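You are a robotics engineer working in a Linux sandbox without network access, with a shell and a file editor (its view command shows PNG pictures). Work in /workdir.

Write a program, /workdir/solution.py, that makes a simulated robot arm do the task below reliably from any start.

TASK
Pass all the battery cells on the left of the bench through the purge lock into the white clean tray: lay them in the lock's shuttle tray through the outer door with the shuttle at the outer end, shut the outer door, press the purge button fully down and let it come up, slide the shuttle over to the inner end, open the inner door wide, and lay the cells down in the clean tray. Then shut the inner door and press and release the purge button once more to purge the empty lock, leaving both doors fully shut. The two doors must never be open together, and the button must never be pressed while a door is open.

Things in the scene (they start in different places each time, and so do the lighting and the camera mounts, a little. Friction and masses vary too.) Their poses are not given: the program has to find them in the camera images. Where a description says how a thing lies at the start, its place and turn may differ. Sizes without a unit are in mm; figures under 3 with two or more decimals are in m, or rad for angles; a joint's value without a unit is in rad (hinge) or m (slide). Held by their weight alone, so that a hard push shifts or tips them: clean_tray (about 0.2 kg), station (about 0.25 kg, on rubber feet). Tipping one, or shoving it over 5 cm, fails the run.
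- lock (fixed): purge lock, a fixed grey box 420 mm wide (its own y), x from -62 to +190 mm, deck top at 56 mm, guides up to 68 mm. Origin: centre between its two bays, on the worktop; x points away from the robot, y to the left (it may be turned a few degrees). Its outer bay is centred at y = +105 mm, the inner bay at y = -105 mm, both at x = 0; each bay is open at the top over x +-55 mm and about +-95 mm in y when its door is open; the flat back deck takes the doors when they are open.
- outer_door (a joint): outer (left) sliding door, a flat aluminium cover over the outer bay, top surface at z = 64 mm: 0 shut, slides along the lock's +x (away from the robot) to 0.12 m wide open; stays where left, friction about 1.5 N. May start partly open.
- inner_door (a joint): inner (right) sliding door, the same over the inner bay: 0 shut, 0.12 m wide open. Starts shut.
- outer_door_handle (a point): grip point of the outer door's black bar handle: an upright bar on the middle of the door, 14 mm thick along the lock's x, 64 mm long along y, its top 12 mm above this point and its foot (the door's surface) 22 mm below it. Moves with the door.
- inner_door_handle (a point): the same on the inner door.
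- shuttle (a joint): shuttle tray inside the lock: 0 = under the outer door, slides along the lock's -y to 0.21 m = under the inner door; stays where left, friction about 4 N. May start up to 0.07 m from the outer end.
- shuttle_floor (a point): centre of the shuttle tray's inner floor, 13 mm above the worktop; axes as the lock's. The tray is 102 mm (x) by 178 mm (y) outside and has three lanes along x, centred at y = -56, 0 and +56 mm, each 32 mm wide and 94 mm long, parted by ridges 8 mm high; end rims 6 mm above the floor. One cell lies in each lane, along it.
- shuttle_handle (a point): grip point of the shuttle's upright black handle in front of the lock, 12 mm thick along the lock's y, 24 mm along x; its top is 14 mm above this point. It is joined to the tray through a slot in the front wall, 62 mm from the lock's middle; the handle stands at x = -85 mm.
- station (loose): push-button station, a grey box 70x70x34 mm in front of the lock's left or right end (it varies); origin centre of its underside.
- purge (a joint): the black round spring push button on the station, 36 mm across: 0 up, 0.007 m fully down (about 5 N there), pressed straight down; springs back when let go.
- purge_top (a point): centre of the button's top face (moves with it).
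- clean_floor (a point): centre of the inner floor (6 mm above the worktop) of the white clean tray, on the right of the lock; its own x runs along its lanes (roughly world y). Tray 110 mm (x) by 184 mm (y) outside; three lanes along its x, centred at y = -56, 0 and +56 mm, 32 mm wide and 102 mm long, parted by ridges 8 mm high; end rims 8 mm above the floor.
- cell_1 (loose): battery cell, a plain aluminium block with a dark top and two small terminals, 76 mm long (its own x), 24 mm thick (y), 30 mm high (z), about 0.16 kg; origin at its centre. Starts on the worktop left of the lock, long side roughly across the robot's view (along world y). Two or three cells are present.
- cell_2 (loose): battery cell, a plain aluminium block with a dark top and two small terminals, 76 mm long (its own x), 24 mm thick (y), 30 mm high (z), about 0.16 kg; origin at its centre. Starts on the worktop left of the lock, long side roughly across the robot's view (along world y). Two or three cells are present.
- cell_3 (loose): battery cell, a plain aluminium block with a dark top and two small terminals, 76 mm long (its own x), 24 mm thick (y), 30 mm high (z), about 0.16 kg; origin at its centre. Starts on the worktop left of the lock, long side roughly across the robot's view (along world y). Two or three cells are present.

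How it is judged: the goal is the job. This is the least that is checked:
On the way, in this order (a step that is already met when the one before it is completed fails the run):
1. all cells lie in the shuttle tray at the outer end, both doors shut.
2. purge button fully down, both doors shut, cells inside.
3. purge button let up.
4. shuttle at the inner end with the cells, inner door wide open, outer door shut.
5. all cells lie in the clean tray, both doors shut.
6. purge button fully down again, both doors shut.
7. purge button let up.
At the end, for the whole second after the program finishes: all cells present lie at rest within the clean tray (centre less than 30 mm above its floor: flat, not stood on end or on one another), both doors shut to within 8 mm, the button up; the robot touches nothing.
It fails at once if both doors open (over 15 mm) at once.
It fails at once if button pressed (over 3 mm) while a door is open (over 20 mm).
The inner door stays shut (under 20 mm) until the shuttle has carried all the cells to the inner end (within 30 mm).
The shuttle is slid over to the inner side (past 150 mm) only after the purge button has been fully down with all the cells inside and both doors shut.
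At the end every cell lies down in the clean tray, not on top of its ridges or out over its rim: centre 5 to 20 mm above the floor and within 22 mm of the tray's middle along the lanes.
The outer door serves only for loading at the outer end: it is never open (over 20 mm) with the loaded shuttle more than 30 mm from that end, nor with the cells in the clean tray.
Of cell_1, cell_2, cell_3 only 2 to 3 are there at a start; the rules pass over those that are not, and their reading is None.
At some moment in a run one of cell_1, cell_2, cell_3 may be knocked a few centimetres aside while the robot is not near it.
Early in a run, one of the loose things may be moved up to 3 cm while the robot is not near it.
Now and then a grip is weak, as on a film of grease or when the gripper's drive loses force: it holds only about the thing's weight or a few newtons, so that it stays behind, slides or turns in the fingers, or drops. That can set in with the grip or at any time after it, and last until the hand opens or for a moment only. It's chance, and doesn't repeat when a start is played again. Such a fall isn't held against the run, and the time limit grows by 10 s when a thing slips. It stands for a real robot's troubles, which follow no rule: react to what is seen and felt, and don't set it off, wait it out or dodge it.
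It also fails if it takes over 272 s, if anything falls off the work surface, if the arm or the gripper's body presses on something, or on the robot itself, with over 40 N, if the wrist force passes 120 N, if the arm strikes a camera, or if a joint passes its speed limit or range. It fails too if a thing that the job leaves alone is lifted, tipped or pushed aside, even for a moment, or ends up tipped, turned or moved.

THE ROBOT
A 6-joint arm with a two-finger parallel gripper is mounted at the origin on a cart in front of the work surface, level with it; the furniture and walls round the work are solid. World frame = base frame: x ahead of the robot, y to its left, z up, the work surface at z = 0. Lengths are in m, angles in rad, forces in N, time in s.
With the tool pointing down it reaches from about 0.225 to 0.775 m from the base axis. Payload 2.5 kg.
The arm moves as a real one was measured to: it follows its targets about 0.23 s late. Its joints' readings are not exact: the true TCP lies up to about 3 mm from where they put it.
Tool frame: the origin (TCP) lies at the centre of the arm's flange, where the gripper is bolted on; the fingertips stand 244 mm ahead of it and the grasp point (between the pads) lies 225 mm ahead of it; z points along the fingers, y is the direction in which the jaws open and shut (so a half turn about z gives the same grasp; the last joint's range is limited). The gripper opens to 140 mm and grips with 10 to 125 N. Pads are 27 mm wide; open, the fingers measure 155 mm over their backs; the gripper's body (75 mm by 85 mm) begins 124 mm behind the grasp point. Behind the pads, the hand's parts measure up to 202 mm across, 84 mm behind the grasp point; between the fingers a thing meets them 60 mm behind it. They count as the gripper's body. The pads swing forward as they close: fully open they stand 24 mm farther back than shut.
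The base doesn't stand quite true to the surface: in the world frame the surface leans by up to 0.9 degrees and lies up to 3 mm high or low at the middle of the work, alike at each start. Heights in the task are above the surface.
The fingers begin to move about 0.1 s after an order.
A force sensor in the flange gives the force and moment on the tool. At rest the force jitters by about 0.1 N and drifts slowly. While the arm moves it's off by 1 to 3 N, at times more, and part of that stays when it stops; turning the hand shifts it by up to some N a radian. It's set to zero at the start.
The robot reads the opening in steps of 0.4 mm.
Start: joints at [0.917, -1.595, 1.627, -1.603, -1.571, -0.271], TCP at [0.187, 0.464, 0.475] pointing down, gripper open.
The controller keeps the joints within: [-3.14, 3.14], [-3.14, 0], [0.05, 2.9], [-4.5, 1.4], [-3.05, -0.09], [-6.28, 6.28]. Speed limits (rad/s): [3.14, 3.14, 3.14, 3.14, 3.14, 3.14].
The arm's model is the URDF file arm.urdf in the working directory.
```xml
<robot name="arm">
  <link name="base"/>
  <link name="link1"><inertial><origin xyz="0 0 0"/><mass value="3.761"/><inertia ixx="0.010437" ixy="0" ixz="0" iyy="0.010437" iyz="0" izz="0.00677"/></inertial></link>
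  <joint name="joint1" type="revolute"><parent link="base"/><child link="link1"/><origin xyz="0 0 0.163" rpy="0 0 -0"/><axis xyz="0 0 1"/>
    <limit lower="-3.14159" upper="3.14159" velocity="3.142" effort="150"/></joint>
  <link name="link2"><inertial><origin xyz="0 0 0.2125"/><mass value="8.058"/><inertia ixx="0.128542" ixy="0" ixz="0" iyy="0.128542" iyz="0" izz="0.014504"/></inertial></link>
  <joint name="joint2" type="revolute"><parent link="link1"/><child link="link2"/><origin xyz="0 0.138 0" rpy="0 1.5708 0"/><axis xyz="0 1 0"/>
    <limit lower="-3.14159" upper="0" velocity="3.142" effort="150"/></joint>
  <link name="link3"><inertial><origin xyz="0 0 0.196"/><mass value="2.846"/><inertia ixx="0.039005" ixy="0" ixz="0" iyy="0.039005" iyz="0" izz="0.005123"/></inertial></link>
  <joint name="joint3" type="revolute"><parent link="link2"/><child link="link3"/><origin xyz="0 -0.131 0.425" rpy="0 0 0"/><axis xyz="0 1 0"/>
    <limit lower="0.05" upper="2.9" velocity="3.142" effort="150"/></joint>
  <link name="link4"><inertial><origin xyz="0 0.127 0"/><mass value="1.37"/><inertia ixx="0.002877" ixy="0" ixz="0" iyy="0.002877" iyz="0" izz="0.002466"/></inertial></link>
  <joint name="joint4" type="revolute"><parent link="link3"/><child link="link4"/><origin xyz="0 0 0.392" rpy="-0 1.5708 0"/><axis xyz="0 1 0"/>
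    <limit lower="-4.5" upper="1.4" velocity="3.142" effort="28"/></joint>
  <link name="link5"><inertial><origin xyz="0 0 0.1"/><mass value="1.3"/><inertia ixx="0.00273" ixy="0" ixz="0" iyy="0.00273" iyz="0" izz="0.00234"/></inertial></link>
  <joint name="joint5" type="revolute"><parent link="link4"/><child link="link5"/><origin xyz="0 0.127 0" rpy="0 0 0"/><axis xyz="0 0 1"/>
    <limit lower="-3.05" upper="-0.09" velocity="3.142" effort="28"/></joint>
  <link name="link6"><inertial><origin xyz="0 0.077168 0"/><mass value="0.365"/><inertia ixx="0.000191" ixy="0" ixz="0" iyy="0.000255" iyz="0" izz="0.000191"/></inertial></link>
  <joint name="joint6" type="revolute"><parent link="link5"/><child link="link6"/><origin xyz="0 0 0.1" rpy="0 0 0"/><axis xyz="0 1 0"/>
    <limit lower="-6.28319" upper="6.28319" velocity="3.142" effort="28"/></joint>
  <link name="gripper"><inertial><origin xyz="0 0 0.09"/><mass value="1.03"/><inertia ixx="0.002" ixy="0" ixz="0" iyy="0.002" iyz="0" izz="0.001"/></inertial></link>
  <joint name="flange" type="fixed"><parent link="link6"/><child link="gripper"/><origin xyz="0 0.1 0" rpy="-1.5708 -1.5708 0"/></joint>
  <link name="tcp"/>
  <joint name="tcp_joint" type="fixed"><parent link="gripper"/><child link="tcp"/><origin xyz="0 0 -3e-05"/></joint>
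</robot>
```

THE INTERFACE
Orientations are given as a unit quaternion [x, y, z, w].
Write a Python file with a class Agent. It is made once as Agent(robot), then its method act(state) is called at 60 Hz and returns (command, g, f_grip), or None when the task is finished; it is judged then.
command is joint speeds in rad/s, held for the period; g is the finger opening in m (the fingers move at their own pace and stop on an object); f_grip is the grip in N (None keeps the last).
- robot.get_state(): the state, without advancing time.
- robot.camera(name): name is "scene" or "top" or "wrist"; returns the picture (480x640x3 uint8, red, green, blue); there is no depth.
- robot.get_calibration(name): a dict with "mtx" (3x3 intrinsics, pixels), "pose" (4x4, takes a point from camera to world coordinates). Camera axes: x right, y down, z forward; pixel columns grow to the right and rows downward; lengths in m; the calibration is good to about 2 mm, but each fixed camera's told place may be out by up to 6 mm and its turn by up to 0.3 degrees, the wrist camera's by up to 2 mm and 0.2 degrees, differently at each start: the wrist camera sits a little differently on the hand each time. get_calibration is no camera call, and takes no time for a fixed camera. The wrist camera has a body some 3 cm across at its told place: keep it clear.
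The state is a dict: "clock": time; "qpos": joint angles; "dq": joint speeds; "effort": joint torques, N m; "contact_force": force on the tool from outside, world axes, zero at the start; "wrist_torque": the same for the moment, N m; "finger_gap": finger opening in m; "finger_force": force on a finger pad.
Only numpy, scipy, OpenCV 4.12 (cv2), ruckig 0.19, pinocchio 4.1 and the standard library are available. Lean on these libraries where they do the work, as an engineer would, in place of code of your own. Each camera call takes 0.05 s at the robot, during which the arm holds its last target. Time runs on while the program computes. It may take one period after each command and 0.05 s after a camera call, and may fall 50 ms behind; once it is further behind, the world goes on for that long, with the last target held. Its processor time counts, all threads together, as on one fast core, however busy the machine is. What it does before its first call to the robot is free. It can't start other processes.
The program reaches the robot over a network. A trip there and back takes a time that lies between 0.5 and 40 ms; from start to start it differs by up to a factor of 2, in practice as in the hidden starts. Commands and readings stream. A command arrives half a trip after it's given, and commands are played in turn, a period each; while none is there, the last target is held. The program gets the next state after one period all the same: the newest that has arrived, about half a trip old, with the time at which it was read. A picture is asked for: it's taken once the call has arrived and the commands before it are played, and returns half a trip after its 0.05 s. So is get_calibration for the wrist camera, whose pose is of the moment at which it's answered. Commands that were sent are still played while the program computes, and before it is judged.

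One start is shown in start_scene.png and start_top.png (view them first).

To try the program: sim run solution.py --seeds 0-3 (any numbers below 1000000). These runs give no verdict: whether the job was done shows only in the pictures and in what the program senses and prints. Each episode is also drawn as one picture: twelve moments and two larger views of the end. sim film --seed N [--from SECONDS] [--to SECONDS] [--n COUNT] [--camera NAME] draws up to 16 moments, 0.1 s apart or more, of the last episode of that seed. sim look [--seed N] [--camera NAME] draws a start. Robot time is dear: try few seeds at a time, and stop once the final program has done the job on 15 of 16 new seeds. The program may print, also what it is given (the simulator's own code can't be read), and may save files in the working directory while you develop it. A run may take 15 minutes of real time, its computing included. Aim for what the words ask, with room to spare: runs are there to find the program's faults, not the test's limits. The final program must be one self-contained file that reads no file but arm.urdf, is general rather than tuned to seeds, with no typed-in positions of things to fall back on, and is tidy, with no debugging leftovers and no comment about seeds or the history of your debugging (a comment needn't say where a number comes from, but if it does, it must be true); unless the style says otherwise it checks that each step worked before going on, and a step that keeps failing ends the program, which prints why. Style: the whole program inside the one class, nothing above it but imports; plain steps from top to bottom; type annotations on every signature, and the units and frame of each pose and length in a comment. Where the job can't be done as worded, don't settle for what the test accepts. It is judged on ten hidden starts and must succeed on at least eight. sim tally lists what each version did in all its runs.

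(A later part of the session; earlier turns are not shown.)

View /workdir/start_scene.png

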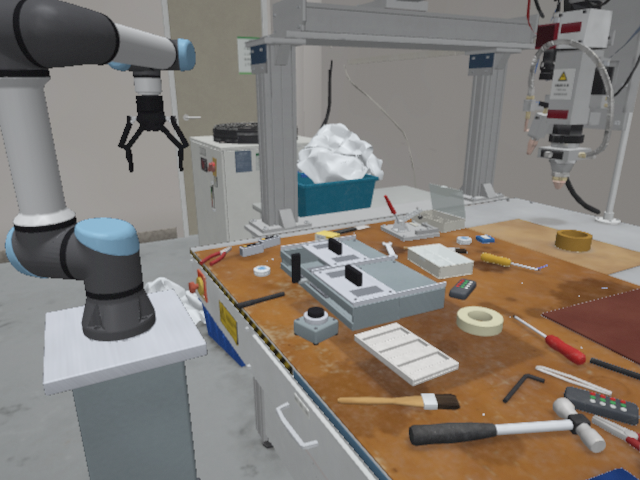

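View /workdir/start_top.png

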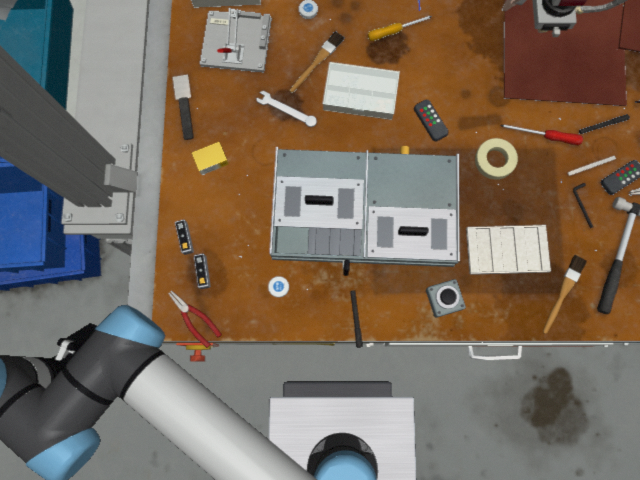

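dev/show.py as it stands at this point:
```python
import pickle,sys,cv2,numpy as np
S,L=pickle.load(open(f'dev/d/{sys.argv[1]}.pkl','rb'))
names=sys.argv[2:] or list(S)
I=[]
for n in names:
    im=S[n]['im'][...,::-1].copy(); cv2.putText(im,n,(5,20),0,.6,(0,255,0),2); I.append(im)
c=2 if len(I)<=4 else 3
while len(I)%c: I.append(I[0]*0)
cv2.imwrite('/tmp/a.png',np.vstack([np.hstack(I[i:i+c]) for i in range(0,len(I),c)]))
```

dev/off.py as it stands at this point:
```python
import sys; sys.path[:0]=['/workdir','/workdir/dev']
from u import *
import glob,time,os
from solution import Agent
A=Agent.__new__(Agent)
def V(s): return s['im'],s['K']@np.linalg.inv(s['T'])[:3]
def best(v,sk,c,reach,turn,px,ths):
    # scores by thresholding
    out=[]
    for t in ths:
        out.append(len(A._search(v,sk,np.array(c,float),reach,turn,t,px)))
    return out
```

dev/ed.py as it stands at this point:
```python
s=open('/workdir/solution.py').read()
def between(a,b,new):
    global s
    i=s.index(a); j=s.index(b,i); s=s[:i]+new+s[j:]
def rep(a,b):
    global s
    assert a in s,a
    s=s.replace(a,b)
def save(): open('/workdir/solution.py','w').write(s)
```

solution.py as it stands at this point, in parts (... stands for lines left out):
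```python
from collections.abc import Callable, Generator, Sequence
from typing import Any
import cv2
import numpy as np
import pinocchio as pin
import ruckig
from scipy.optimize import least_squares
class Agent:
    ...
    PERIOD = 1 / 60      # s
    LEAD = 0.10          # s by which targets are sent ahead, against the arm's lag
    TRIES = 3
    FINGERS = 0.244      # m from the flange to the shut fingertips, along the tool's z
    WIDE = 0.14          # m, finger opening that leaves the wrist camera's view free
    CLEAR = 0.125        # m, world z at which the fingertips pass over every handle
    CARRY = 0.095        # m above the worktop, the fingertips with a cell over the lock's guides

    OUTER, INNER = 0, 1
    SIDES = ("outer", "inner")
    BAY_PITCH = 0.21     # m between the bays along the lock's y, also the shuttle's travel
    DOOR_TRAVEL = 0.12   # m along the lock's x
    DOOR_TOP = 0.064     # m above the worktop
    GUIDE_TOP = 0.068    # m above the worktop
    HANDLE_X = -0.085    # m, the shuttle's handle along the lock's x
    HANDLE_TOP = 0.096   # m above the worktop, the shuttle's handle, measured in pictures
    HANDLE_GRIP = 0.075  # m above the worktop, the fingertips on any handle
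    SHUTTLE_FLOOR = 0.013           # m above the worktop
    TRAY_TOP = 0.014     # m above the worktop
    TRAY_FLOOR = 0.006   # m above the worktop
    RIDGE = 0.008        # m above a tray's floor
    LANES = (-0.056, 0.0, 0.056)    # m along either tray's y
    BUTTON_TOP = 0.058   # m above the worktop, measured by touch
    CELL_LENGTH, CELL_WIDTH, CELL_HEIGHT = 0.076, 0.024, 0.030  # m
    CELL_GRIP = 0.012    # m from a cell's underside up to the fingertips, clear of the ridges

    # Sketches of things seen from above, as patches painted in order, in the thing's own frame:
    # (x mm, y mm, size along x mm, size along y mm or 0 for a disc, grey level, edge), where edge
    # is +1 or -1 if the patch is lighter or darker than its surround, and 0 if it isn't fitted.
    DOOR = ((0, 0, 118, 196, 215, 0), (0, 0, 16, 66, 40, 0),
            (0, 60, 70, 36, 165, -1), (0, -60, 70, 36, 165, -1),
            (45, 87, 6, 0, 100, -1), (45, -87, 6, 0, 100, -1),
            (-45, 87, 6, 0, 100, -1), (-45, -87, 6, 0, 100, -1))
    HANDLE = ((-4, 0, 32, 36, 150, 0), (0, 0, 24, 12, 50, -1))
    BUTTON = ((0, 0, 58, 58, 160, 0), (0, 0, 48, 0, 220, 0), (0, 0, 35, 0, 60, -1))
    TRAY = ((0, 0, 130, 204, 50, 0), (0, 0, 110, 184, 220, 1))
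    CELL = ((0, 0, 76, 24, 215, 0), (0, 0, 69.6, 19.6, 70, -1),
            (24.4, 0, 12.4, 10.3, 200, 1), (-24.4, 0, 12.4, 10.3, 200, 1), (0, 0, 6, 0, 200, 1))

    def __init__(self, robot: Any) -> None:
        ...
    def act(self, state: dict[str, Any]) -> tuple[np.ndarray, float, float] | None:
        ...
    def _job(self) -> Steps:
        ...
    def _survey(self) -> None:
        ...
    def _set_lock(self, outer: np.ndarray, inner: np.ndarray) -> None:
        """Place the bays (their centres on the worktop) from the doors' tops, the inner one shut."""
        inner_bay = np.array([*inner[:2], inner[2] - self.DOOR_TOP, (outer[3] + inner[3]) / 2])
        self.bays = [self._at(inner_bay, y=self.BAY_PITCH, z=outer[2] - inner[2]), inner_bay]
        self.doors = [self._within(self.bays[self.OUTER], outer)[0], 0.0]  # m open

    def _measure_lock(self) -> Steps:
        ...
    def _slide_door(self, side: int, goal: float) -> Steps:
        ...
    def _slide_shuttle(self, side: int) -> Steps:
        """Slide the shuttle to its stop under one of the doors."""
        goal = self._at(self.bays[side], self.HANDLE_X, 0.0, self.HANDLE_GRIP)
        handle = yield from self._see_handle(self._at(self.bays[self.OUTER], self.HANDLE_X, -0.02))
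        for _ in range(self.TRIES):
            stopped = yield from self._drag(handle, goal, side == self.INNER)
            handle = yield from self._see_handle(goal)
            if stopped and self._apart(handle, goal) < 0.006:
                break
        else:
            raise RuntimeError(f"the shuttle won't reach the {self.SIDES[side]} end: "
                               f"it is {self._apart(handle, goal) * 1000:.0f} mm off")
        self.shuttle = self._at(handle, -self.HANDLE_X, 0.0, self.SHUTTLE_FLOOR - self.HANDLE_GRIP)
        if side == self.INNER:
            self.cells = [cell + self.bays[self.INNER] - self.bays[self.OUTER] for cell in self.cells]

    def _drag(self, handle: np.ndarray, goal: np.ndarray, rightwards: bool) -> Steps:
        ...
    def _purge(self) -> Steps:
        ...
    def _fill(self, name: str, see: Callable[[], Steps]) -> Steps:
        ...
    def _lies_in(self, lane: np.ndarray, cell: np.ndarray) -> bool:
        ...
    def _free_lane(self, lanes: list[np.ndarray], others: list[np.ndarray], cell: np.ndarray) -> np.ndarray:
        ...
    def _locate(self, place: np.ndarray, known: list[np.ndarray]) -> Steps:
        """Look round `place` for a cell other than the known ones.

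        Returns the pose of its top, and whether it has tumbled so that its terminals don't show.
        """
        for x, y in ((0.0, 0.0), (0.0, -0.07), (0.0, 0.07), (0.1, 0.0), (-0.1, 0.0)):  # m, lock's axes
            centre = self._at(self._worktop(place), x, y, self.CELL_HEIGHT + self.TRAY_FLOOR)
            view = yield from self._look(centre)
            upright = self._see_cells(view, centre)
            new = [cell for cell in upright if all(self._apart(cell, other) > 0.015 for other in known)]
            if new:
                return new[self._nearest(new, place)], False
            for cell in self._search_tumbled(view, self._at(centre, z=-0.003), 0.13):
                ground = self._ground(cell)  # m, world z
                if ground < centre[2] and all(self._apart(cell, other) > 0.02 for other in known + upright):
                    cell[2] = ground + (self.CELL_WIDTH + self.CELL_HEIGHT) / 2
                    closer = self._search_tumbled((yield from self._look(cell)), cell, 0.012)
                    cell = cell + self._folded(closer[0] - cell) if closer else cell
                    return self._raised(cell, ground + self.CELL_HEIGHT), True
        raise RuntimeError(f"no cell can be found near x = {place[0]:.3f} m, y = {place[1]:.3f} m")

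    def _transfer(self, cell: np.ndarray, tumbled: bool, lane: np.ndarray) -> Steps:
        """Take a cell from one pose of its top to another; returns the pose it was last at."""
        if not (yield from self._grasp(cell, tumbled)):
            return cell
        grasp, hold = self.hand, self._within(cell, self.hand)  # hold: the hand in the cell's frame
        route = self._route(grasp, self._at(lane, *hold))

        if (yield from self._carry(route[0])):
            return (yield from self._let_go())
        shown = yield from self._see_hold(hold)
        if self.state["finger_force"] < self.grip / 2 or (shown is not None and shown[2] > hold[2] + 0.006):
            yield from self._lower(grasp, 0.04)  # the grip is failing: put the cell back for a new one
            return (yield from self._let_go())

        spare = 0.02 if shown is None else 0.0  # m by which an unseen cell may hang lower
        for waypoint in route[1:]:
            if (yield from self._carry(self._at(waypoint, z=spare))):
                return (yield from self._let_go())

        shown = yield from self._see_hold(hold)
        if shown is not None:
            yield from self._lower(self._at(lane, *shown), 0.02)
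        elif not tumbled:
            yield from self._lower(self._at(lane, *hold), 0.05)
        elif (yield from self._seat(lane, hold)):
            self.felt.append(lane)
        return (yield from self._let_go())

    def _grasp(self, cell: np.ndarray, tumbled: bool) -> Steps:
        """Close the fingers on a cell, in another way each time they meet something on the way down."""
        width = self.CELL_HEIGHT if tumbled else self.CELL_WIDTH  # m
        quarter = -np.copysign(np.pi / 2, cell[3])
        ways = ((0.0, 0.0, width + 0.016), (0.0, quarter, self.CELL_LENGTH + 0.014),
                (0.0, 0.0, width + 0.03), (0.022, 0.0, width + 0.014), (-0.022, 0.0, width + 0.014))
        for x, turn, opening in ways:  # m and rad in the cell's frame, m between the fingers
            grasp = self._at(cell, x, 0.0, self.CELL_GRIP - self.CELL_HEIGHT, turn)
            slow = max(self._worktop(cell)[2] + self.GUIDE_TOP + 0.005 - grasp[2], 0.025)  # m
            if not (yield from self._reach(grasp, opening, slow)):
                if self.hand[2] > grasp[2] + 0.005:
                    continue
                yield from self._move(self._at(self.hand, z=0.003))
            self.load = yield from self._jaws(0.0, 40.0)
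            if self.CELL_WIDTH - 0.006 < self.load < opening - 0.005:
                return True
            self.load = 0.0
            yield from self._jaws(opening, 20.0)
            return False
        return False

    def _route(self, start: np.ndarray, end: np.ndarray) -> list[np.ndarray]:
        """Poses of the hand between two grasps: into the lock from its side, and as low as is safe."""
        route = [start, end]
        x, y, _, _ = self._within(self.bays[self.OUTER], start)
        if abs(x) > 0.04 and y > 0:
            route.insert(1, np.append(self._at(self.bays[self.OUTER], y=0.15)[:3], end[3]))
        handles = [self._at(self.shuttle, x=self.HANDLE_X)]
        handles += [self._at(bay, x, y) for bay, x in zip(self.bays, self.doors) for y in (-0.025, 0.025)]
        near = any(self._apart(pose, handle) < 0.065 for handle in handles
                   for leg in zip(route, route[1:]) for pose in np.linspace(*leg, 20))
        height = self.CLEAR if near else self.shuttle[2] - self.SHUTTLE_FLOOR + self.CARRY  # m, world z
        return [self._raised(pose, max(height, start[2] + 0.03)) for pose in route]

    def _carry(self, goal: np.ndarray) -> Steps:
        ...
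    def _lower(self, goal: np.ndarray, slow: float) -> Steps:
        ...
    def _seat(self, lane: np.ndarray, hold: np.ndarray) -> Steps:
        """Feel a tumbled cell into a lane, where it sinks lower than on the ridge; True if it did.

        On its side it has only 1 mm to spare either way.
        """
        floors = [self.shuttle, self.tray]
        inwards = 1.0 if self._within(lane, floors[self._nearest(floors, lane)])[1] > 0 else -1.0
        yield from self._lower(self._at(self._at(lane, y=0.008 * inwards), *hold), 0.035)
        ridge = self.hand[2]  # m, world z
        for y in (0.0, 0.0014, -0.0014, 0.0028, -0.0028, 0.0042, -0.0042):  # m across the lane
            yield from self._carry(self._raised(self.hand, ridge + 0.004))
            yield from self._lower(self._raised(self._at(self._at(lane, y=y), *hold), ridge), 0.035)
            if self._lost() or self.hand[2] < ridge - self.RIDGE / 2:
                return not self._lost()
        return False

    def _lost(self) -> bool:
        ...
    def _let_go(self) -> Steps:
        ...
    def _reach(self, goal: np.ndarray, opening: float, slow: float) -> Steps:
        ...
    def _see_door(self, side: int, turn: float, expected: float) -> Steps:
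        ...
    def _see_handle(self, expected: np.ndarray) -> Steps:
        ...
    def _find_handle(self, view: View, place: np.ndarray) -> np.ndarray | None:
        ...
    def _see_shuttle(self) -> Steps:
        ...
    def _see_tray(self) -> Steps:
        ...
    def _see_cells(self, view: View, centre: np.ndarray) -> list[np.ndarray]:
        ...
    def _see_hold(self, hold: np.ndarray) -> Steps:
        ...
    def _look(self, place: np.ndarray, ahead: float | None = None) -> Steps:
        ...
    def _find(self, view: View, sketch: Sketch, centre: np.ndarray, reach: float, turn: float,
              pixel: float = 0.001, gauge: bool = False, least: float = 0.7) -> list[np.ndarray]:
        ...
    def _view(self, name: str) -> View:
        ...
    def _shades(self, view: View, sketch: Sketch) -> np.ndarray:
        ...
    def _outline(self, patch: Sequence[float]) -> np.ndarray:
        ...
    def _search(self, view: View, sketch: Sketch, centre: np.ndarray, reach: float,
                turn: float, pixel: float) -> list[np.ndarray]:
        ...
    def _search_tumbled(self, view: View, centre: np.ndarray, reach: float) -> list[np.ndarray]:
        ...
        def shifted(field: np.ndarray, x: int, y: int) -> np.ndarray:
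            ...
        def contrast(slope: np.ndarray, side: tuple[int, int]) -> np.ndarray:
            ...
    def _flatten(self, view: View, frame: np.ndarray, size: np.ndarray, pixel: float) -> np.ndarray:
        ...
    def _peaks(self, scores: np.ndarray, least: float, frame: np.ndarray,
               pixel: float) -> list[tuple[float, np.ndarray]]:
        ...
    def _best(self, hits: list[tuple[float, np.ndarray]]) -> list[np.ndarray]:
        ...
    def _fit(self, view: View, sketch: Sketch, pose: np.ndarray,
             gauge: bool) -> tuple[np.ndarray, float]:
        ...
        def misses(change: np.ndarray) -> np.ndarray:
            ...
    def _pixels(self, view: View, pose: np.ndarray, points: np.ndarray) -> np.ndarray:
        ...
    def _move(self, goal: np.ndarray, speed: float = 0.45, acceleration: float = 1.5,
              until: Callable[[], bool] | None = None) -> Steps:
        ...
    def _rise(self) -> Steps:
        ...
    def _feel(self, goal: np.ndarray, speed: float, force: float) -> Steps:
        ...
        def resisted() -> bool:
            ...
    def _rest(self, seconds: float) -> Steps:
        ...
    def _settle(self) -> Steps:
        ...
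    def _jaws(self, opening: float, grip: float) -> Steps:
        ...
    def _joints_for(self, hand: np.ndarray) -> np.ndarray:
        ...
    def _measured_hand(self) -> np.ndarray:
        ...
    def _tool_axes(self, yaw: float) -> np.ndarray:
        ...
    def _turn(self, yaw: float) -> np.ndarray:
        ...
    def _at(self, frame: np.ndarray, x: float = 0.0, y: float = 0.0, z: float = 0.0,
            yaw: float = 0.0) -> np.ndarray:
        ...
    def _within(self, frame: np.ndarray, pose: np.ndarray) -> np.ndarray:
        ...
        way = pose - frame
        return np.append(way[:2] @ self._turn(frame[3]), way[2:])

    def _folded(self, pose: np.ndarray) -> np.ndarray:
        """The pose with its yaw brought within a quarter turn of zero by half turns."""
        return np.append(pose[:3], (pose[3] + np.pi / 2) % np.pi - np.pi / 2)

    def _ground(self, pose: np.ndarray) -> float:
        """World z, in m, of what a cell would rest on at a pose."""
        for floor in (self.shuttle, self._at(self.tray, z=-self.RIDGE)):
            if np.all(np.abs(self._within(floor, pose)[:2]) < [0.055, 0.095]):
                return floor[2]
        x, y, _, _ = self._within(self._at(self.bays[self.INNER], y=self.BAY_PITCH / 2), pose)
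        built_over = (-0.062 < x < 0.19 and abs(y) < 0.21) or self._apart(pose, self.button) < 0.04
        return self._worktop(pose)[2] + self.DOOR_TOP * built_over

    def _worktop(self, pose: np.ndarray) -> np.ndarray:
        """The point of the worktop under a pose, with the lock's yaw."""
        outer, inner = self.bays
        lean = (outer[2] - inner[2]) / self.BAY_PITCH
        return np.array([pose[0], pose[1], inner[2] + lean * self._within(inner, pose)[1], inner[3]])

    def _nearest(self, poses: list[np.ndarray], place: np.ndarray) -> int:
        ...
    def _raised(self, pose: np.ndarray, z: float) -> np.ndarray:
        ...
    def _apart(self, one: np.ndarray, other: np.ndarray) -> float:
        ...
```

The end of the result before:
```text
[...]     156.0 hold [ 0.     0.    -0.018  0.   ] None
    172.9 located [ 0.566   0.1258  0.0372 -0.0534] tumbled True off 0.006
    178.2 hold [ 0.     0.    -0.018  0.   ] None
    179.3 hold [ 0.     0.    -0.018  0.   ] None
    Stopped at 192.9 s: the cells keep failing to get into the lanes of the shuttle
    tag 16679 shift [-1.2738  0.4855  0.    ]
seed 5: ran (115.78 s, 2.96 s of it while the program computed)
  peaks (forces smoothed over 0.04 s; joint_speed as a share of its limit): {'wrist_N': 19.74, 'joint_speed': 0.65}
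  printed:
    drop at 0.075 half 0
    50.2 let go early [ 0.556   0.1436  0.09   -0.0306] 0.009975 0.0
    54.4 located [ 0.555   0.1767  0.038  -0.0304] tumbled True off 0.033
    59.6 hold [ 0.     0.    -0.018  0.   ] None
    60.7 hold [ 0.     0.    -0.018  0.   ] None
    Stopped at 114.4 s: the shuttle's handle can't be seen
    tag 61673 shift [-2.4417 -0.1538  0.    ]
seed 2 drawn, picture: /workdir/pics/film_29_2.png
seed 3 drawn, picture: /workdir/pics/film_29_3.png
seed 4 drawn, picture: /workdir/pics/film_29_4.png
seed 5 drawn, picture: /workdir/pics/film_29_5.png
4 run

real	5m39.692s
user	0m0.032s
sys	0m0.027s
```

```bash
cd /workdir; awk '$1>53 && $1<104' dev/d/r16679.txt | cut -c1-130; awk '$1>53' dev/d/r166.txt | cut -c1-130;  python dev/show.py r16679 15 16 17 18 19 20 21 22 24
```

View /tmp/a.png

```text
53.7 view 16 wrist [ 0.4954  0.1761  0.14   -0.0534]
53.7    fit ['CELL'] [ 0.5601  0.0702  0.0365 -0.0518] 1.0
54.9 view 17 wrist [ 0.5008  0.1838  0.14   -0.0534]
54.9 TRANSFER [ 0.5705  0.1811  0.0372 -0.0534] True [ 0.561   0.1262  0.0372 -0.0534]
56.5 feel (0.15, 10.0) False left mm [0. 0. 0.] dF [-0.4608 -0.538  -1.6602]
58.4 feel (0.03, 6.0) False left mm [0. 0. 0.] dF [-0.7206  0.316   1.2964]
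59.0 jaws (0.0, 40.0) 0.031122 37.4 [0.0881 6.3238 4.6046]
60.1 view 18 wrist [ 0.5705  0.1811  0.0892 -0.0534]
60.1 hold [ 0.     0.    -0.018  0.   ] None 36.8
61.3 view 19 wrist [ 0.561   0.1262  0.1092 -0.0534]
61.3 hold [ 0.     0.    -0.018  0.   ] None 36.8
62.8 feel (0.08, 8.0) False left mm [0. 0. 0.] dF [-0.4322  0.4433 -0.3088]
65.0 feel (0.018, 4.0) True left mm [  0.0904   0.0131 -15.1585] dF [ 1.1005 -0.0104  0.0276]
66.4 feel (0.018, 4.0) True left mm [ 0.098   0.027  -9.6007] dF [-0.374   0.6188  0.9228]
67.7 feel (0.018, 4.0) True left mm [ 0.0186  0.039  -9.3901] dF [-1.0037  0.3542  3.1348]
69.1 feel (0.018, 4.0) True left mm [ 0.0381  0.0049 -9.9956] dF [ 0.7102 -0.366   1.3294]
70.5 feel (0.018, 4.0) True left mm [-0.1466  0.6575 -9.5586] dF [-0.352  -4.6451  3.6033]
71.9 feel (0.018, 4.0) True left mm [  0.0893  -0.0185 -10.5299] dF [-0.0995  0.7659  0.6579]
73.1 feel (0.018, 4.0) True left mm [ -0.2088   0.9683 -12.8297] dF [-0.7139 -6.8756  4.7217]
74.5 feel (0.018, 4.0) True left mm [  0.0532   0.0288 -10.8594] dF [-0.4743 -0.6462 -0.2641]
74.8 jaws (0.045122, 20.0) 0.045087 0.0 [0.7995 4.3205 0.3419]
74.8 END [ 0.5607  0.122   0.0212 -0.0534]
76.5 view 20 wrist [ 0.4923  0.1299  0.14   -0.0534]
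76.5    fit ['HANDLE'] [ 0.4768  0.13    0.0902 -0.0555] 0.85
76.5    fit ['CELL'] [ 0.5597  0.0706  0.0374 -0.0523] 1.0
76.5    fit ['CELL'] [ 0.4576  0.1311 -0.0049 -0.0443] 0.45
77.3 view 21 wrist [ 0.4921  0.1257  0.14   -0.0534]
77.3    fit ['CELL'] [ 0.5597  0.0703  0.0368 -0.0512] 1.0
77.3    fit ['CELL'] [ 0.4506  0.1333 -0.0475 -0.0467] 0.55
78.5 view 22 wrist [ 0.4903  0.1298  0.14   -0.0534]
78.5 TRANSFER [ 0.5589  0.1261  0.0372 -0.0534] True [ 0.564   0.1821  0.0372 -0.0534]
80.1 feel (0.15, 10.0) False left mm [0. 0. 0.] dF [-1.3606  0.3742 -0.5751]
82.1 feel (0.03, 6.0) False left mm [0. 0. 0.] dF [ 0.3994 -0.936   0.7508]
82.7 jaws (0.0, 40.0) 0.031122 37.3 [-0.395   5.7353  5.2918]
83.8 view 23 wrist [ 0.5589  0.1261  0.0892 -0.0534]
83.8 hold [ 0.     0.    -0.018  0.   ] None 36.8
84.9 view 24 wrist [ 0.564   0.1821  0.1092 -0.0534]
84.9 hold [ 0.     0.    -0.018  0.   ] None 36.8
86.5 feel (0.08, 8.0) False left mm [0. 0. 0.] dF [-0.9186 -0.3524 -0.8101]
88.7 feel (0.018, 4.0) True left mm [  0.0397   0.0252 -14.2952] dF [-0.1394 -0.2921  1.4146]
90.1 feel (0.018, 4.0) True left mm [ 0.0289  0.0289 -9.6896] dF [-0.4995 -0.1691  3.8016]
91.5 feel (0.018, 4.0) True left mm [ 0.1011  0.0036 -9.3274] dF [ 0.8922 -0.3663  0.8763]
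92.8 feel (0.018, 4.0) True left mm [  0.0882   0.0275 -10.2116] dF [ 0.1135 -0.2157  0.2458]
94.2 feel (0.018, 4.0) True left mm [-0.0588  0.5353 -9.4834] dF [-0.2295 -3.5684  2.8928]
95.6 feel (0.018, 4.0) True left mm [  0.027    0.0063 -10.552 ] dF [-0.3359 -0.0448  1.4578]
96.9 feel (0.018, 4.0) True left mm [ -0.1765   0.9584 -12.4852] dF [-0.5383 -7.3789  3.5448]
98.2 feel (0.018, 4.0) True left mm [  0.0233  -0.0036 -10.8749] dF [-0.0057  1.1605  4.2063]
98.5 jaws (0.045122, 20.0) 0.045087 0.0 [ 0.2623  4.2258 -0.0887]
98.5 END [ 0.5637  0.178   0.0204 -0.0534]
100.3 view 25 wrist [ 0.4923  0.1299  0.14   -0.0534]
100.3    fit ['HANDLE'] [ 0.4767  0.1299  0.0902 -0.051 ] 0.85
100.3    fit ['CELL'] [ 0.5597  0.0705  0.0373 -0.0524] 1.0
100.3    fit ['CELL'] [ 0.4565  0.131  -0.0112 -0.0339] 0.44
101.6 view 26 wrist [ 0.4951  0.1816  0.14   -0.0534]
101.6    fit ['CELL'] [ 0.5601  0.0709  0.038  -0.0516] 1.0
102.6 view 27 wrist [ 0.4963  0.1856  0.14   -0.0534]
102.6 TRANSFER [ 0.5618  0.1781  0.0372 -0.0534] True [ 0.561   0.1262  0.0372 -0.0534]
53.9 view 16 wrist [ 0.4622  0.1534  0.14   -0.0611]
53.9 TRANSFER [ 0.5309  0.1502  0.039  -0.0611] True [ 0.5328  0.0939  0.039  -0.0611]
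55.5 feel (0.15, 10.0) False left mm [0. 0. 0.] dF [-0.7845 -0.0073 -0.0164]
57.4 feel (0.03, 6.0) False left mm [0. 0. 0.] dF [-0.0572 -0.0794  1.3028]
58.1 jaws (0.0, 40.0) 0.027531 41.3 [-3.0407 -2.1669  4.2292]
59.2 view 17 wrist [ 0.5309  0.1502  0.091  -0.0611]
59.2 hold [ 0.     0.    -0.018  0.   ] None 40.7
60.3 view 18 wrist [ 0.5328  0.0939  0.111  -0.0611]
60.3 hold [ 0.     0.    -0.018  0.   ] None 40.7
61.8 feel (0.08, 8.0) False left mm [0. 0. 0.] dF [-0.2151  0.3623 -0.3538]
63.7 feel (0.018, 4.0) True left mm [  0.13     0.0378 -20.8082] dF [ 0.7411 -1.4343  0.8515]
65.4 feel (0.018, 4.0) True left mm [ 0.1249  0.1471 -3.9372] dF [-1.1181 -2.1592  1.2923]
65.7 jaws (0.041531, 20.0) 0.041496 0.0 [-1.7579 -1.1833 -0.2904]
65.7 END [ 0.5327  0.0937  0.0217 -0.0611]
67.5 view 19 wrist [ 0.4642  0.0981  0.14   -0.0611]
67.5    fit ['HANDLE'] [ 0.4477  0.0985  0.092  -0.0638] 0.85
67.5    fit ['CELL'] [ 0.5307  0.0375  0.0398 -0.0584] 1.0
67.5    fit ['CELL'] [ 0.4199  0.0985 -0.0468 -0.1273] 0.44
69.8 feel (0.15, 10.0) False left mm [0. 0. 0.] dF [-1.032   0.2457  0.1612]
71.0 feel (0.03, 6.0) False left mm [0. 0. 0.] dF [-0.2519 -0.4319 -0.3223]
71.7 jaws (0.0, 20.0) 0.013167 22.0 [-0.0314  0.3297  1.2185]
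73.1 feel (0.12, 20.0) False left mm [0. 0. 0.] dF [ 1.7694 -0.5039  1.2079]
74.0 feel (0.01, 8.0) True left mm [-8.4813  0.5391 -0.7464] dF [ 6.3635  0.8166 -0.7065]
74.4 jaws (0.044, 20.0) 0.04389 0.0 [0.4622 0.9429 0.0387]
75.6 view 20 wrist [0.5327 0.092  0.14   1.5097]
75.6    fit ['DOOR'] [ 0.5334  0.0929  0.0611 -0.0586] 0.96
77.5 view 21 wrist [ 0.3129 -0.1862  0.14   -0.0611]
77.5    fit ['BUTTON'] [ 0.3785 -0.1934  0.0566  0.0793] 1.0
79.0 feel (0.15, 10.0) False left mm [0. 0. 0.] dF [-0.7584 -0.2627  0.4078]
80.5 feel (0.01, 2.0) True left mm [-0.0145  0.0636 -5.6385] dF [ 0.3165 -0.8478  2.0219]
81.9 feel (0.007, 9.0) True left mm [-0.0324  0.2162 -8.914 ] dF [-2.422   1.6524  6.9079]
84.9 view 22 wrist [ 0.378   0.0815  0.14   -0.0611]
84.9    fit ['HANDLE'] [ 0.4483  0.095   0.0922 -0.0828] 0.75
84.9    fit ['HANDLE'] [ 0.5014  0.029   0.0922 -0.0635] 0.5
86.3 feel (0.15, 10.0) False left mm [0. 0. 0.] dF [0.1859 0.1378 1.0657]
87.6 feel (0.03, 6.0) False left mm [0. 0. 0.] dF [-0.599  -0.8352  0.2899]
88.2 jaws (0.0, 20.0) 0.011172 21.8 [-2.8771  1.2201  4.2779]
90.4 feel (0.12, 20.0) False left mm [0. 0. 0.] dF [-9.3404  1.7334  5.4604]
91.3 feel (0.01, 8.0) True left mm [ 0.0593 -8.283   0.0018] dF [1.8418 8.8827 4.1388]
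91.7 jaws (0.044, 20.0) 0.04389 0.0 [-1.5895 -0.9587 -0.0756]
93.3 view 23 wrist [ 0.3664 -0.1082  0.14   -0.0611]
93.3    fit ['HANDLE'] [ 0.4887 -0.1591  0.0939 -0.0575] 0.5
94.8 view 24 wrist [ 0.3792  0.1014  0.14   -0.0611]
96.0 view 25 wrist [ 0.3728 -0.0034  0.14   -0.0611]
96.0    fit ['HANDLE'] [ 0.3754 -0.0083  0.0929  0.0717] 0.7
96.0    fit ['HANDLE'] [ 0.4968 -0.0097  0.0929 -0.0605] 0.7
96.0    fit ['HANDLE'] [ 0.4999  0.0199  0.0929 -0.0563] 0.5
96.0    fit ['HANDLE'] [ 0.4967 -0.0405  0.0929 -0.0582] 0.5
97.3 view 26 wrist [ 0.3664 -0.1082  0.14   -0.0611]
97.3    fit ['HANDLE'] [ 0.4938 -0.072   0.0939 -0.0515] 0.5
```

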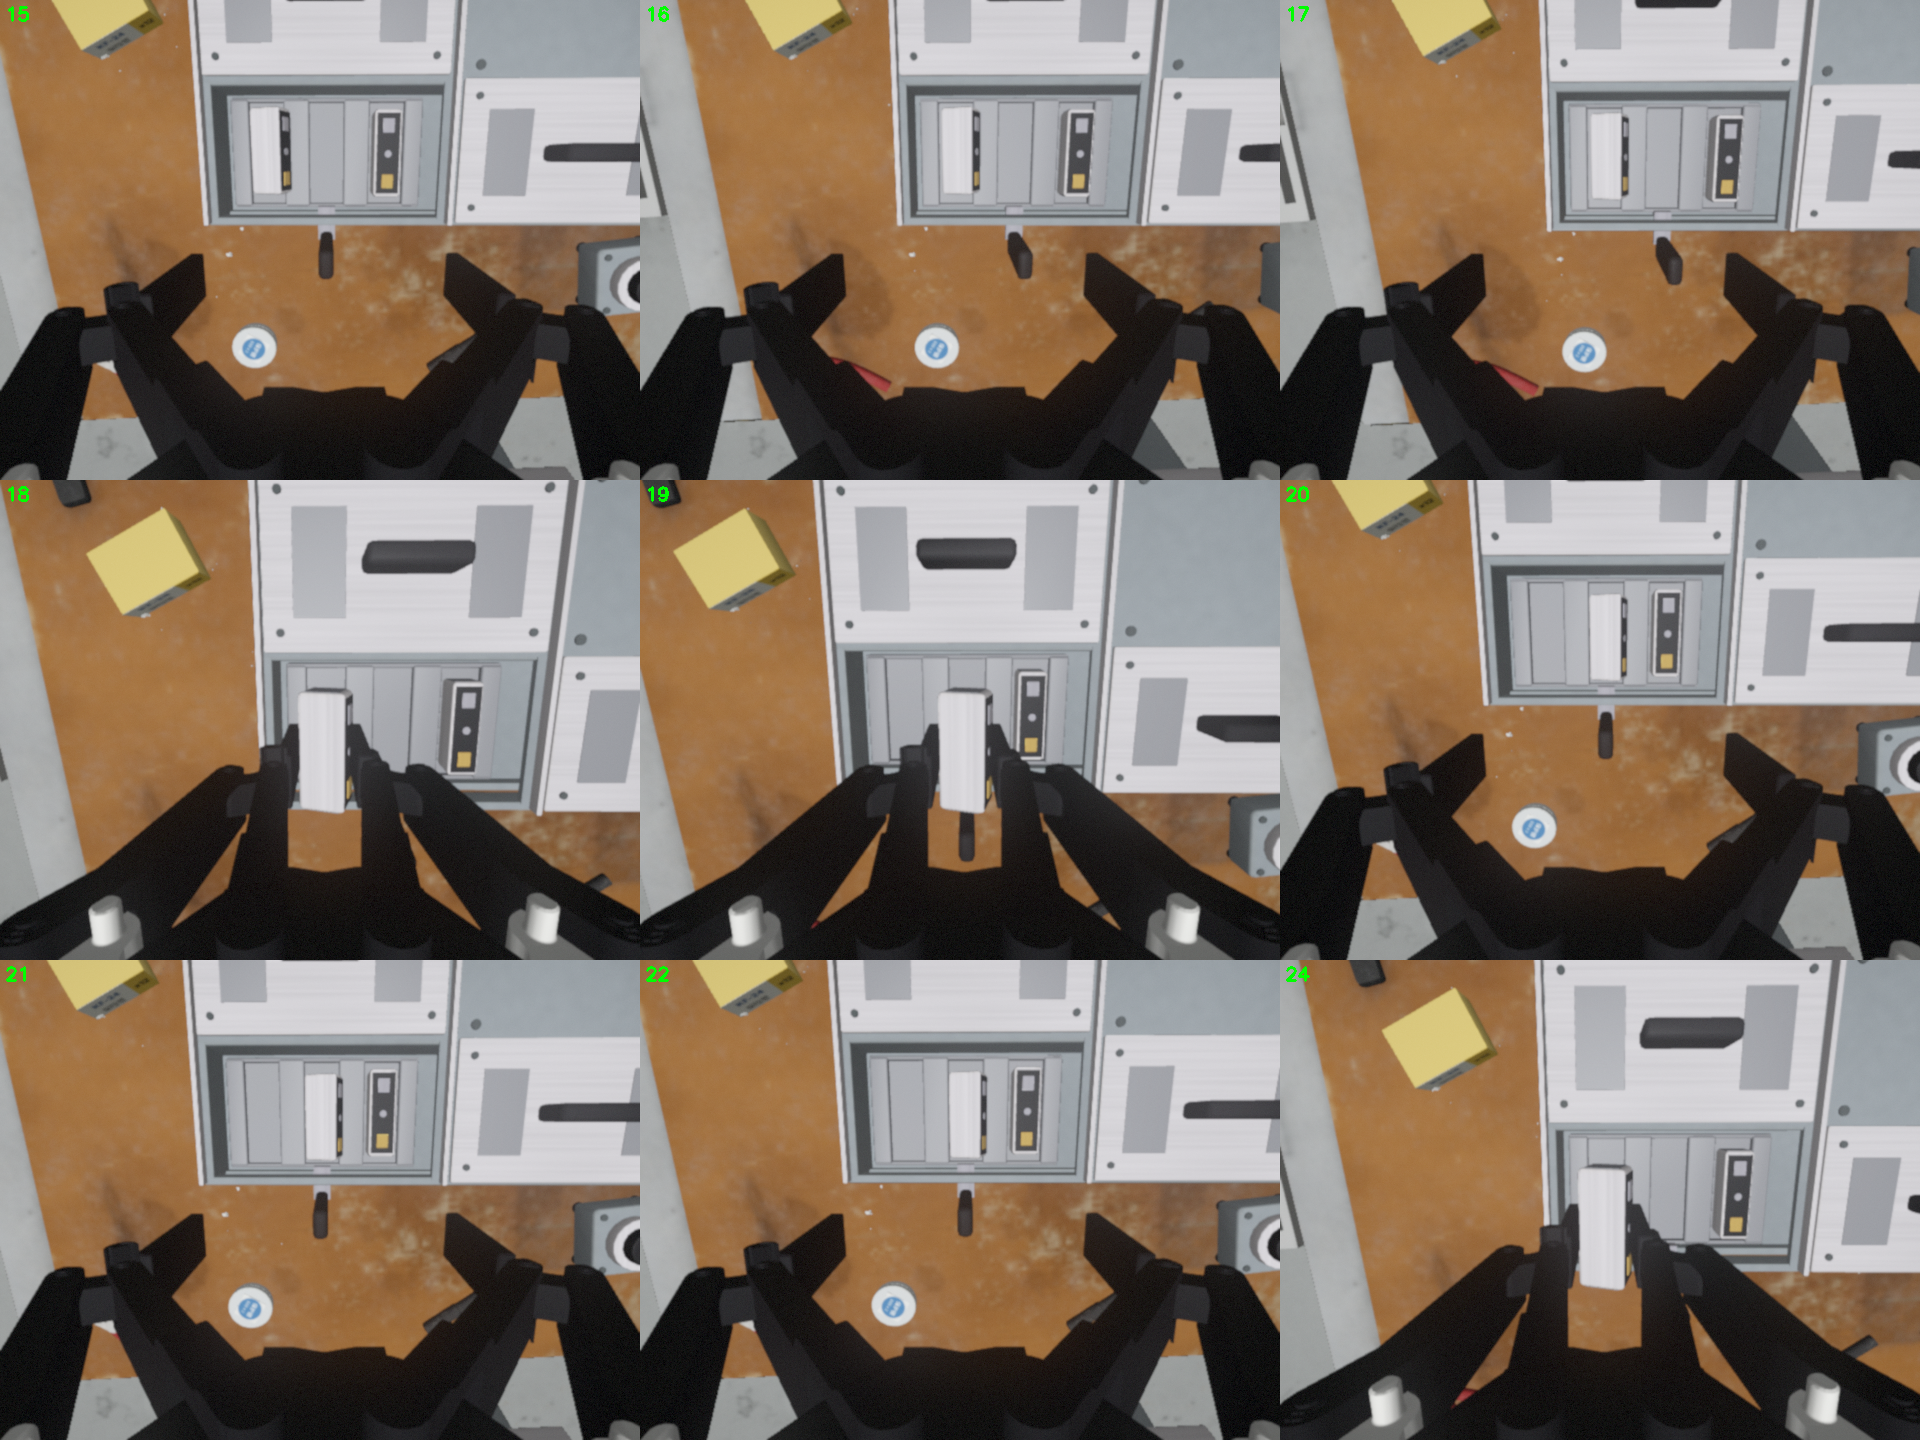

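```bash
cd /workdir; python - <<'E'
import sys; sys.path.insert(0,'dev')
from off import *
I=[]
for f in ['r166','r40920','r61673']:
    S,L=load(f); k=list(S)[-1]; s=S[k]; v=(s['im'],s['P']); I.append(s['im'][:300,120:520,::-1])
    c=A._raised(A._at(s['hand'],x=.069),.094)
    for p in A._search(v,A.HANDLE,c,.07,0,.001): print(f,k,p-c,A._fit(v,A.HANDLE,p,False))
cv2.imwrite('/tmp/a.png',cv2.resize(np.hstack(I),None,fx=1.6,fy=1.6))
E
```

View /tmp/a.png

```text
r166 26 [-0.0059  0.0014  0.      0.    ] (array([ 0.4346, -0.1115,  0.094 , -0.0462]), np.float64(0.95))
r166 26 [0.0547 0.0427 0.     0.    ] (array([ 0.4938, -0.072 ,  0.094 , -0.0512]), np.float64(0.5))
r166 26 [-0.0297  0.0219  0.      0.    ] (array([ 0.4055, -0.0905,  0.094 , -0.0611]), 0.0)
r166 26 [ 0.0492 -0.0481  0.      0.    ] (array([ 0.4888, -0.1591,  0.094 , -0.043 ]), np.float64(0.5))
r166 26 [-0.0289  0.0509  0.      0.    ] (array([ 0.4063, -0.0615,  0.094 , -0.0611]), 0.0)
r166 26 [-0.0381 -0.0327  0.      0.    ] (array([ 0.3965, -0.1453,  0.094 , -0.2703]), 0.0)
r40920 27 [-0.006   0.0009  0.      0.    ] (array([ 0.4802, -0.0929,  0.094 ,  0.0391]), np.float64(0.95))
r40920 27 [-0.0411  0.0062  0.      0.    ] (array([ 0.4394, -0.0876,  0.094 ,  0.0197]), 0.0)
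r40920 27 [-0.0513 -0.037   0.      0.    ] (array([ 0.4336, -0.1297,  0.094 , -0.1896]), np.float64(0.4))
r40920 27 [-0.0642  0.0077  0.      0.    ] (array([ 0.4163, -0.0861,  0.094 ,  0.0197]), 0.0)
r61673 30 [-0.006   0.0012  0.      0.    ] (array([ 0.4633, -0.0859,  0.094 , -0.0058]), np.float64(0.95))
r61673 30 [-0.029   0.0009  0.      0.    ] (array([ 0.4347, -0.0858,  0.094 , -0.0304]), 0.0)
r61673 30 [-0.0245 -0.0493  0.      0.    ] (array([ 0.4392, -0.1359,  0.094 , -0.0304]), 0.0)
r61673 30 [-0.0501  0.0315  0.      0.    ] (array([ 0.4136, -0.0551,  0.094 , -0.0304]), 0.0)
```

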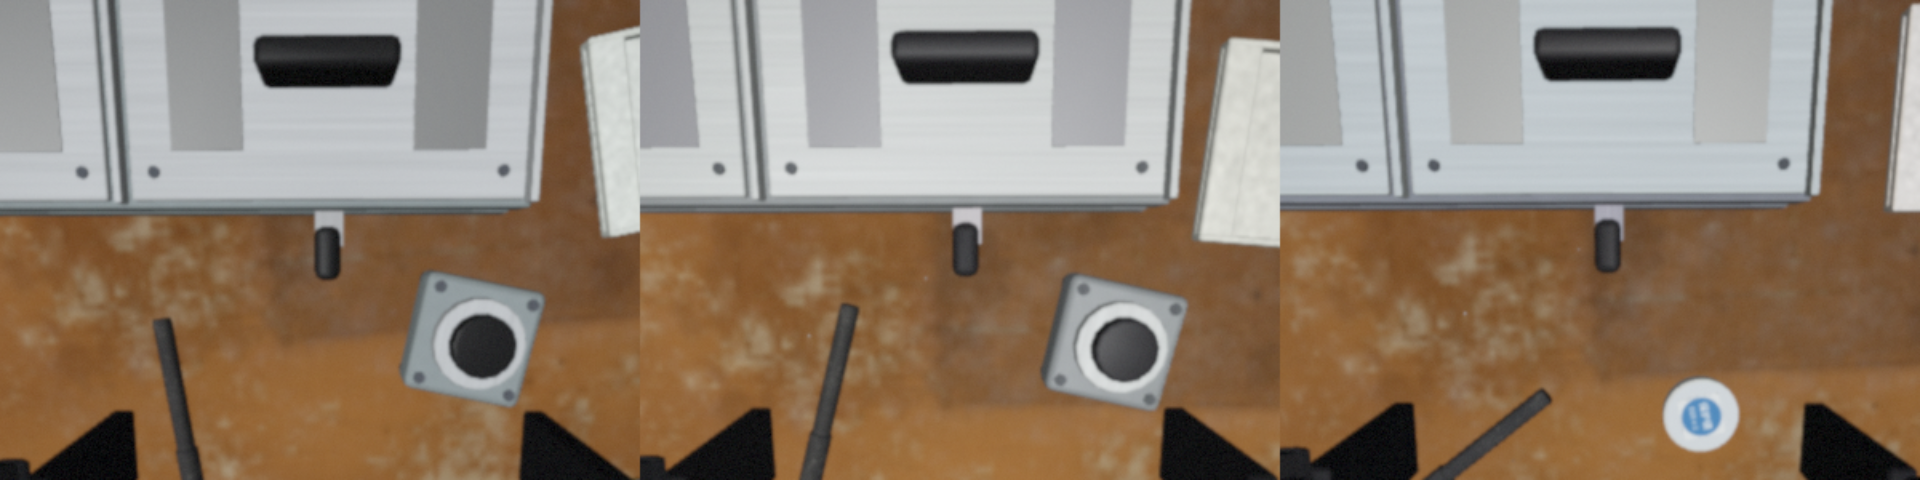

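```bash
cd /workdir; python - <<'E'
import sys; sys.path.insert(0,'dev')
from ed import *
rep('(-4, 0, 32, 36, 150, 0)','(0, 0, 32, 36, 150, 0)')
rep("""        handle = yield from self._see_handle(self._at(self.bays[self.OUTER], self.HANDLE_X, -0.02))
""","""        handle = yield from self._see_handle(self._at(self.shuttle, x=self.HANDLE_X))
""")
rep("""outer)[0], 0.0]  # m open
""","""outer)[0], 0.0]  # m open
        self.shuttle = self._at(self.bays[self.OUTER], y=-0.03, z=self.SHUTTLE_FLOOR)  # until it's seen
""")
between('    def _transfer','    def _grasp','''    def _transfer(self, cell: np.ndarray, tumbled: bool, lane: np.ndarray) -> Steps:
        """Take a cell from one pose of its top to another; returns the pose it was last at."""
        if not (yield from self._grasp(cell, tumbled)):
            return cell
        grasp, hold = self.hand, self._within(cell, self.hand)  # hold: the hand in the cell's frame

        # A tumbled cell that isn't square between the pads goes to the deck first, to fall flat there.
        sizes = np.array([self.CELL_WIDTH, self.CELL_HEIGHT])  # m
        skewed = tumbled and np.abs(sizes - self.PAD_GIVE - self.load).min() > 0.001
        goal = self._at(self._deck(), z=self.CELL_HEIGHT) if skewed else lane
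        route = self._route(grasp, self._at(goal, *hold))

        if (yield from self._carry(route[0])):
            return (yield from self._let_go())
        shown = yield from self._see_hold(hold)
        slid = shown is not None and shown[2] > hold[2] + 0.006
        if slid or self.state["finger_force"] < self.grip / 2:
            yield from self._lower(grasp, 0.04)  # the grip is failing: put the cell back for a new one
            return (yield from self._let_go())

        spare = 0.02 if shown is None and not tumbled else 0.0  # m by which it may hang lower
        for waypoint in route[1:]:
            if (yield from self._carry(self._at(waypoint, z=spare))):
                return (yield from self._let_go())

        shown = yield from self._see_hold(hold)
        if shown is not None:
            yield from self._lower(self._at(goal, *shown), 0.02)
        elif skewed or not tumbled:
            yield from self._lower(self._at(goal, *hold), 0.04)
        elif (yield from self._seat(lane, hold)):
            self.felt.append(lane)
        return (yield from self._let_go())

''')
rep("(0.0, 0.0014, -0.0014, 0.0028, -0.0028, 0.0042, -0.0042)","(0.0, 0.0014, -0.0014, 0.0028, -0.0028, 0.0)")
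rep("ridge - self.RIDGE / 2","ridge - 0.7 * self.RIDGE")
rep("max(height, start[2] + 0.03))","max(height, start[2] + 0.03, end[2] + 0.03))")
between('    def _ground','    def _worktop','''    def _deck(self) -> np.ndarray:
        """The middle of the free deck behind the shut door."""
        return self._at(self.bays[np.argmin(self.doors)], x=0.125, z=self.DECK_TOP)

    def _ground(self, pose: np.ndarray) -> float | None:
        """World z, in m, of what a cell would rest on at a pose; None on a door, wall or the station."""
        for floor in (self.shuttle, self._at(self.tray, z=-self.RIDGE), self._deck()):
            if np.all(np.abs(self._within(floor, pose)[:2]) < [0.055, 0.095]):
                return floor[2]
        x, y, _, _ = self._within(self._at(self.bays[self.INNER], y=self.BAY_PITCH / 2), pose)
        if (-0.062 < x < 0.19 and abs(y) < 0.21) or self._apart(pose, self.button) < 0.04:
            return None
        return self._worktop(pose)[2]

''')
between('        for x, y in ((0.0, 0.0), (0.0, -0.07)','        raise RuntimeError(f"no cell','''        ground = self._ground(place) or self._worktop(place)[2] + self.TRAY_FLOOR  # m, world z
        lying = (self.CELL_WIDTH + self.CELL_HEIGHT) / 2  # m, height of a tumbled cell within 3 mm
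        for x, y in ((0.0, 0.0), (0.0, -0.07), (0.0, 0.07), (0.1, 0.0), (-0.1, 0.0)):  # m, lock's axes
            centre = self._raised(self._at(self._worktop(place), x, y), ground)
            view = yield from self._look(centre)
            upright = self._see_cells(view, self._at(centre, z=self.CELL_HEIGHT))
            new = [cell for cell in upright if all(self._apart(cell, other) > 0.015 for other in known)]
            if new:
                return new[self._nearest(new, place)], False
            for cell in self._search_tumbled(view, self._at(centre, z=lying), 0.13):
                under = self._ground(cell)  # m, world z
                if under is not None and all(self._apart(cell, other) > 0.02 for other in known + upright):
                    cell[2] = under + lying
                    closer = self._search_tumbled((yield from self._look(cell)), cell, 0.012)
                    cell = self._folded(closer[0] if closer else cell)
                    return self._raised(cell, under + self.CELL_HEIGHT), True
''')
rep('    TRAY_FLOOR =','    PAD_GIVE = 0.0023    # m by which the gap reads less than a gripped cell\'s size, as measured\n    TRAY_FLOOR =')
rep('    GUIDE_TOP =','    DECK_TOP = 0.056     # m above the worktop\n    GUIDE_TOP =')
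save()
E
python - <<'E'
import sys; sys.path.insert(0,'dev')
from off import *
for f in ['r166','r40920','r61673','r16679']:
    S,L=load(f)
    T=open(f'dev/d/{f}.txt').read().split('view ')
    for t in T[1:]:
        k=t.split()[0]; s=S[k]; v=(s['im'],s['P'])
        if 'HANDLE' not in t: continue
        for dx in (.069,-.016):
            c=A._raised(A._at(s['hand'],x=dx),.092)
            r=[(A._within(c,p)[:2]*1000).round(1).tolist()+[round(float(A._fit(v,A.HANDLE,p,False)[1]),2)] for p in A._find(v,A.HANDLE,c,.07,0,least=.4) if abs(A._within(c,p)[0])<.012]
            if r: print(f,k,dx,r,end=' | ')
        print()
E
```

```text
r166 4 0.069 [[0.4, -41.4, 0.55]] | 
r166 5 0.069 [[0.2, 1.8, 1.0]] | 

r166 11 0.069 [[1.4, -47.0, 0.85]] | 
r166 14 0.069 [[0.5, -47.3, 0.85]] | 
r166 19 0.069 [[0.5, -47.3, 0.85]] | 
r166 22 0.069 [[0.0, 21.4, 0.55]] | 
r166 23 0.069 [[-0.7, 0.9, 1.0]] | 

r166 26 0.069 [[-0.8, 0.8, 1.0]] | 
r40920 5 0.069 [[2.5, -47.8, 0.8]] | 
r40920 6 0.069 [[0.9, 1.8, 0.95]] | 



r40920 20 0.069 [[1.4, -46.9, 0.85]] | 
r40920 23 0.069 [[0.8, 22.0, 0.6]] | 

r61673 4 0.069 [[0.3, -10.0, 0.85]] | 
r61673 5 0.069 [[0.6, 1.6, 1.0]] | 

r61673 11 0.069 [[-0.5, -46.6, 0.85]] | 
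r61673 14 0.069 [[-0.4, -46.9, 0.85]] | 
r61673 19 0.069 [[-0.5, -46.8, 0.85]] | 
r61673 23 0.069 [[0.5, 46.6, 0.85], [-0.5, -46.9, 0.85]] | 
r61673 26 0.069 [[0.5, 20.6, 0.65]] | 

r61673 30 0.069 [[-0.5, 0.7, 0.95]] | 
r16679 5 0.069 [[-1.6, -55.8, 0.5]] | 
r16679 6 0.069 [[1.3, 2.3, 1.0]] | 

r16679 12 0.069 [[1.0, -46.4, 0.85]] | 
r16679 15 0.069 [[0.4, -46.6, 0.85], [-2.3, 28.9, 0.8]] | r16679 15 -0.016 [[1.2, -1.0, 0.85]] | 
r16679 20 0.069 [[0.6, -46.4, 0.85], [-4.8, -18.0, 0.4]] | r16679 20 -0.016 [[1.1, -0.7, 0.85]] | 
r16679 25 0.069 [[0.3, -46.4, 0.85], [-5.4, 31.1, 0.75]] | 
r16679 30 0.069 [[0.5, -46.4, 0.85], [-0.9, -18.3, 0.4]] | r16679 30 -0.016 [[1.1, -0.7, 0.85]] | 
r16679 35 0.069 [[0.4, -46.4, 0.85], [-6.0, 32.6, 0.75]] | 
r16679 40 0.069 [[0.6, -46.4, 0.85], [-0.9, -17.9, 0.4]] | r16679 40 -0.016 [[1.1, -0.7, 0.85]] |
```

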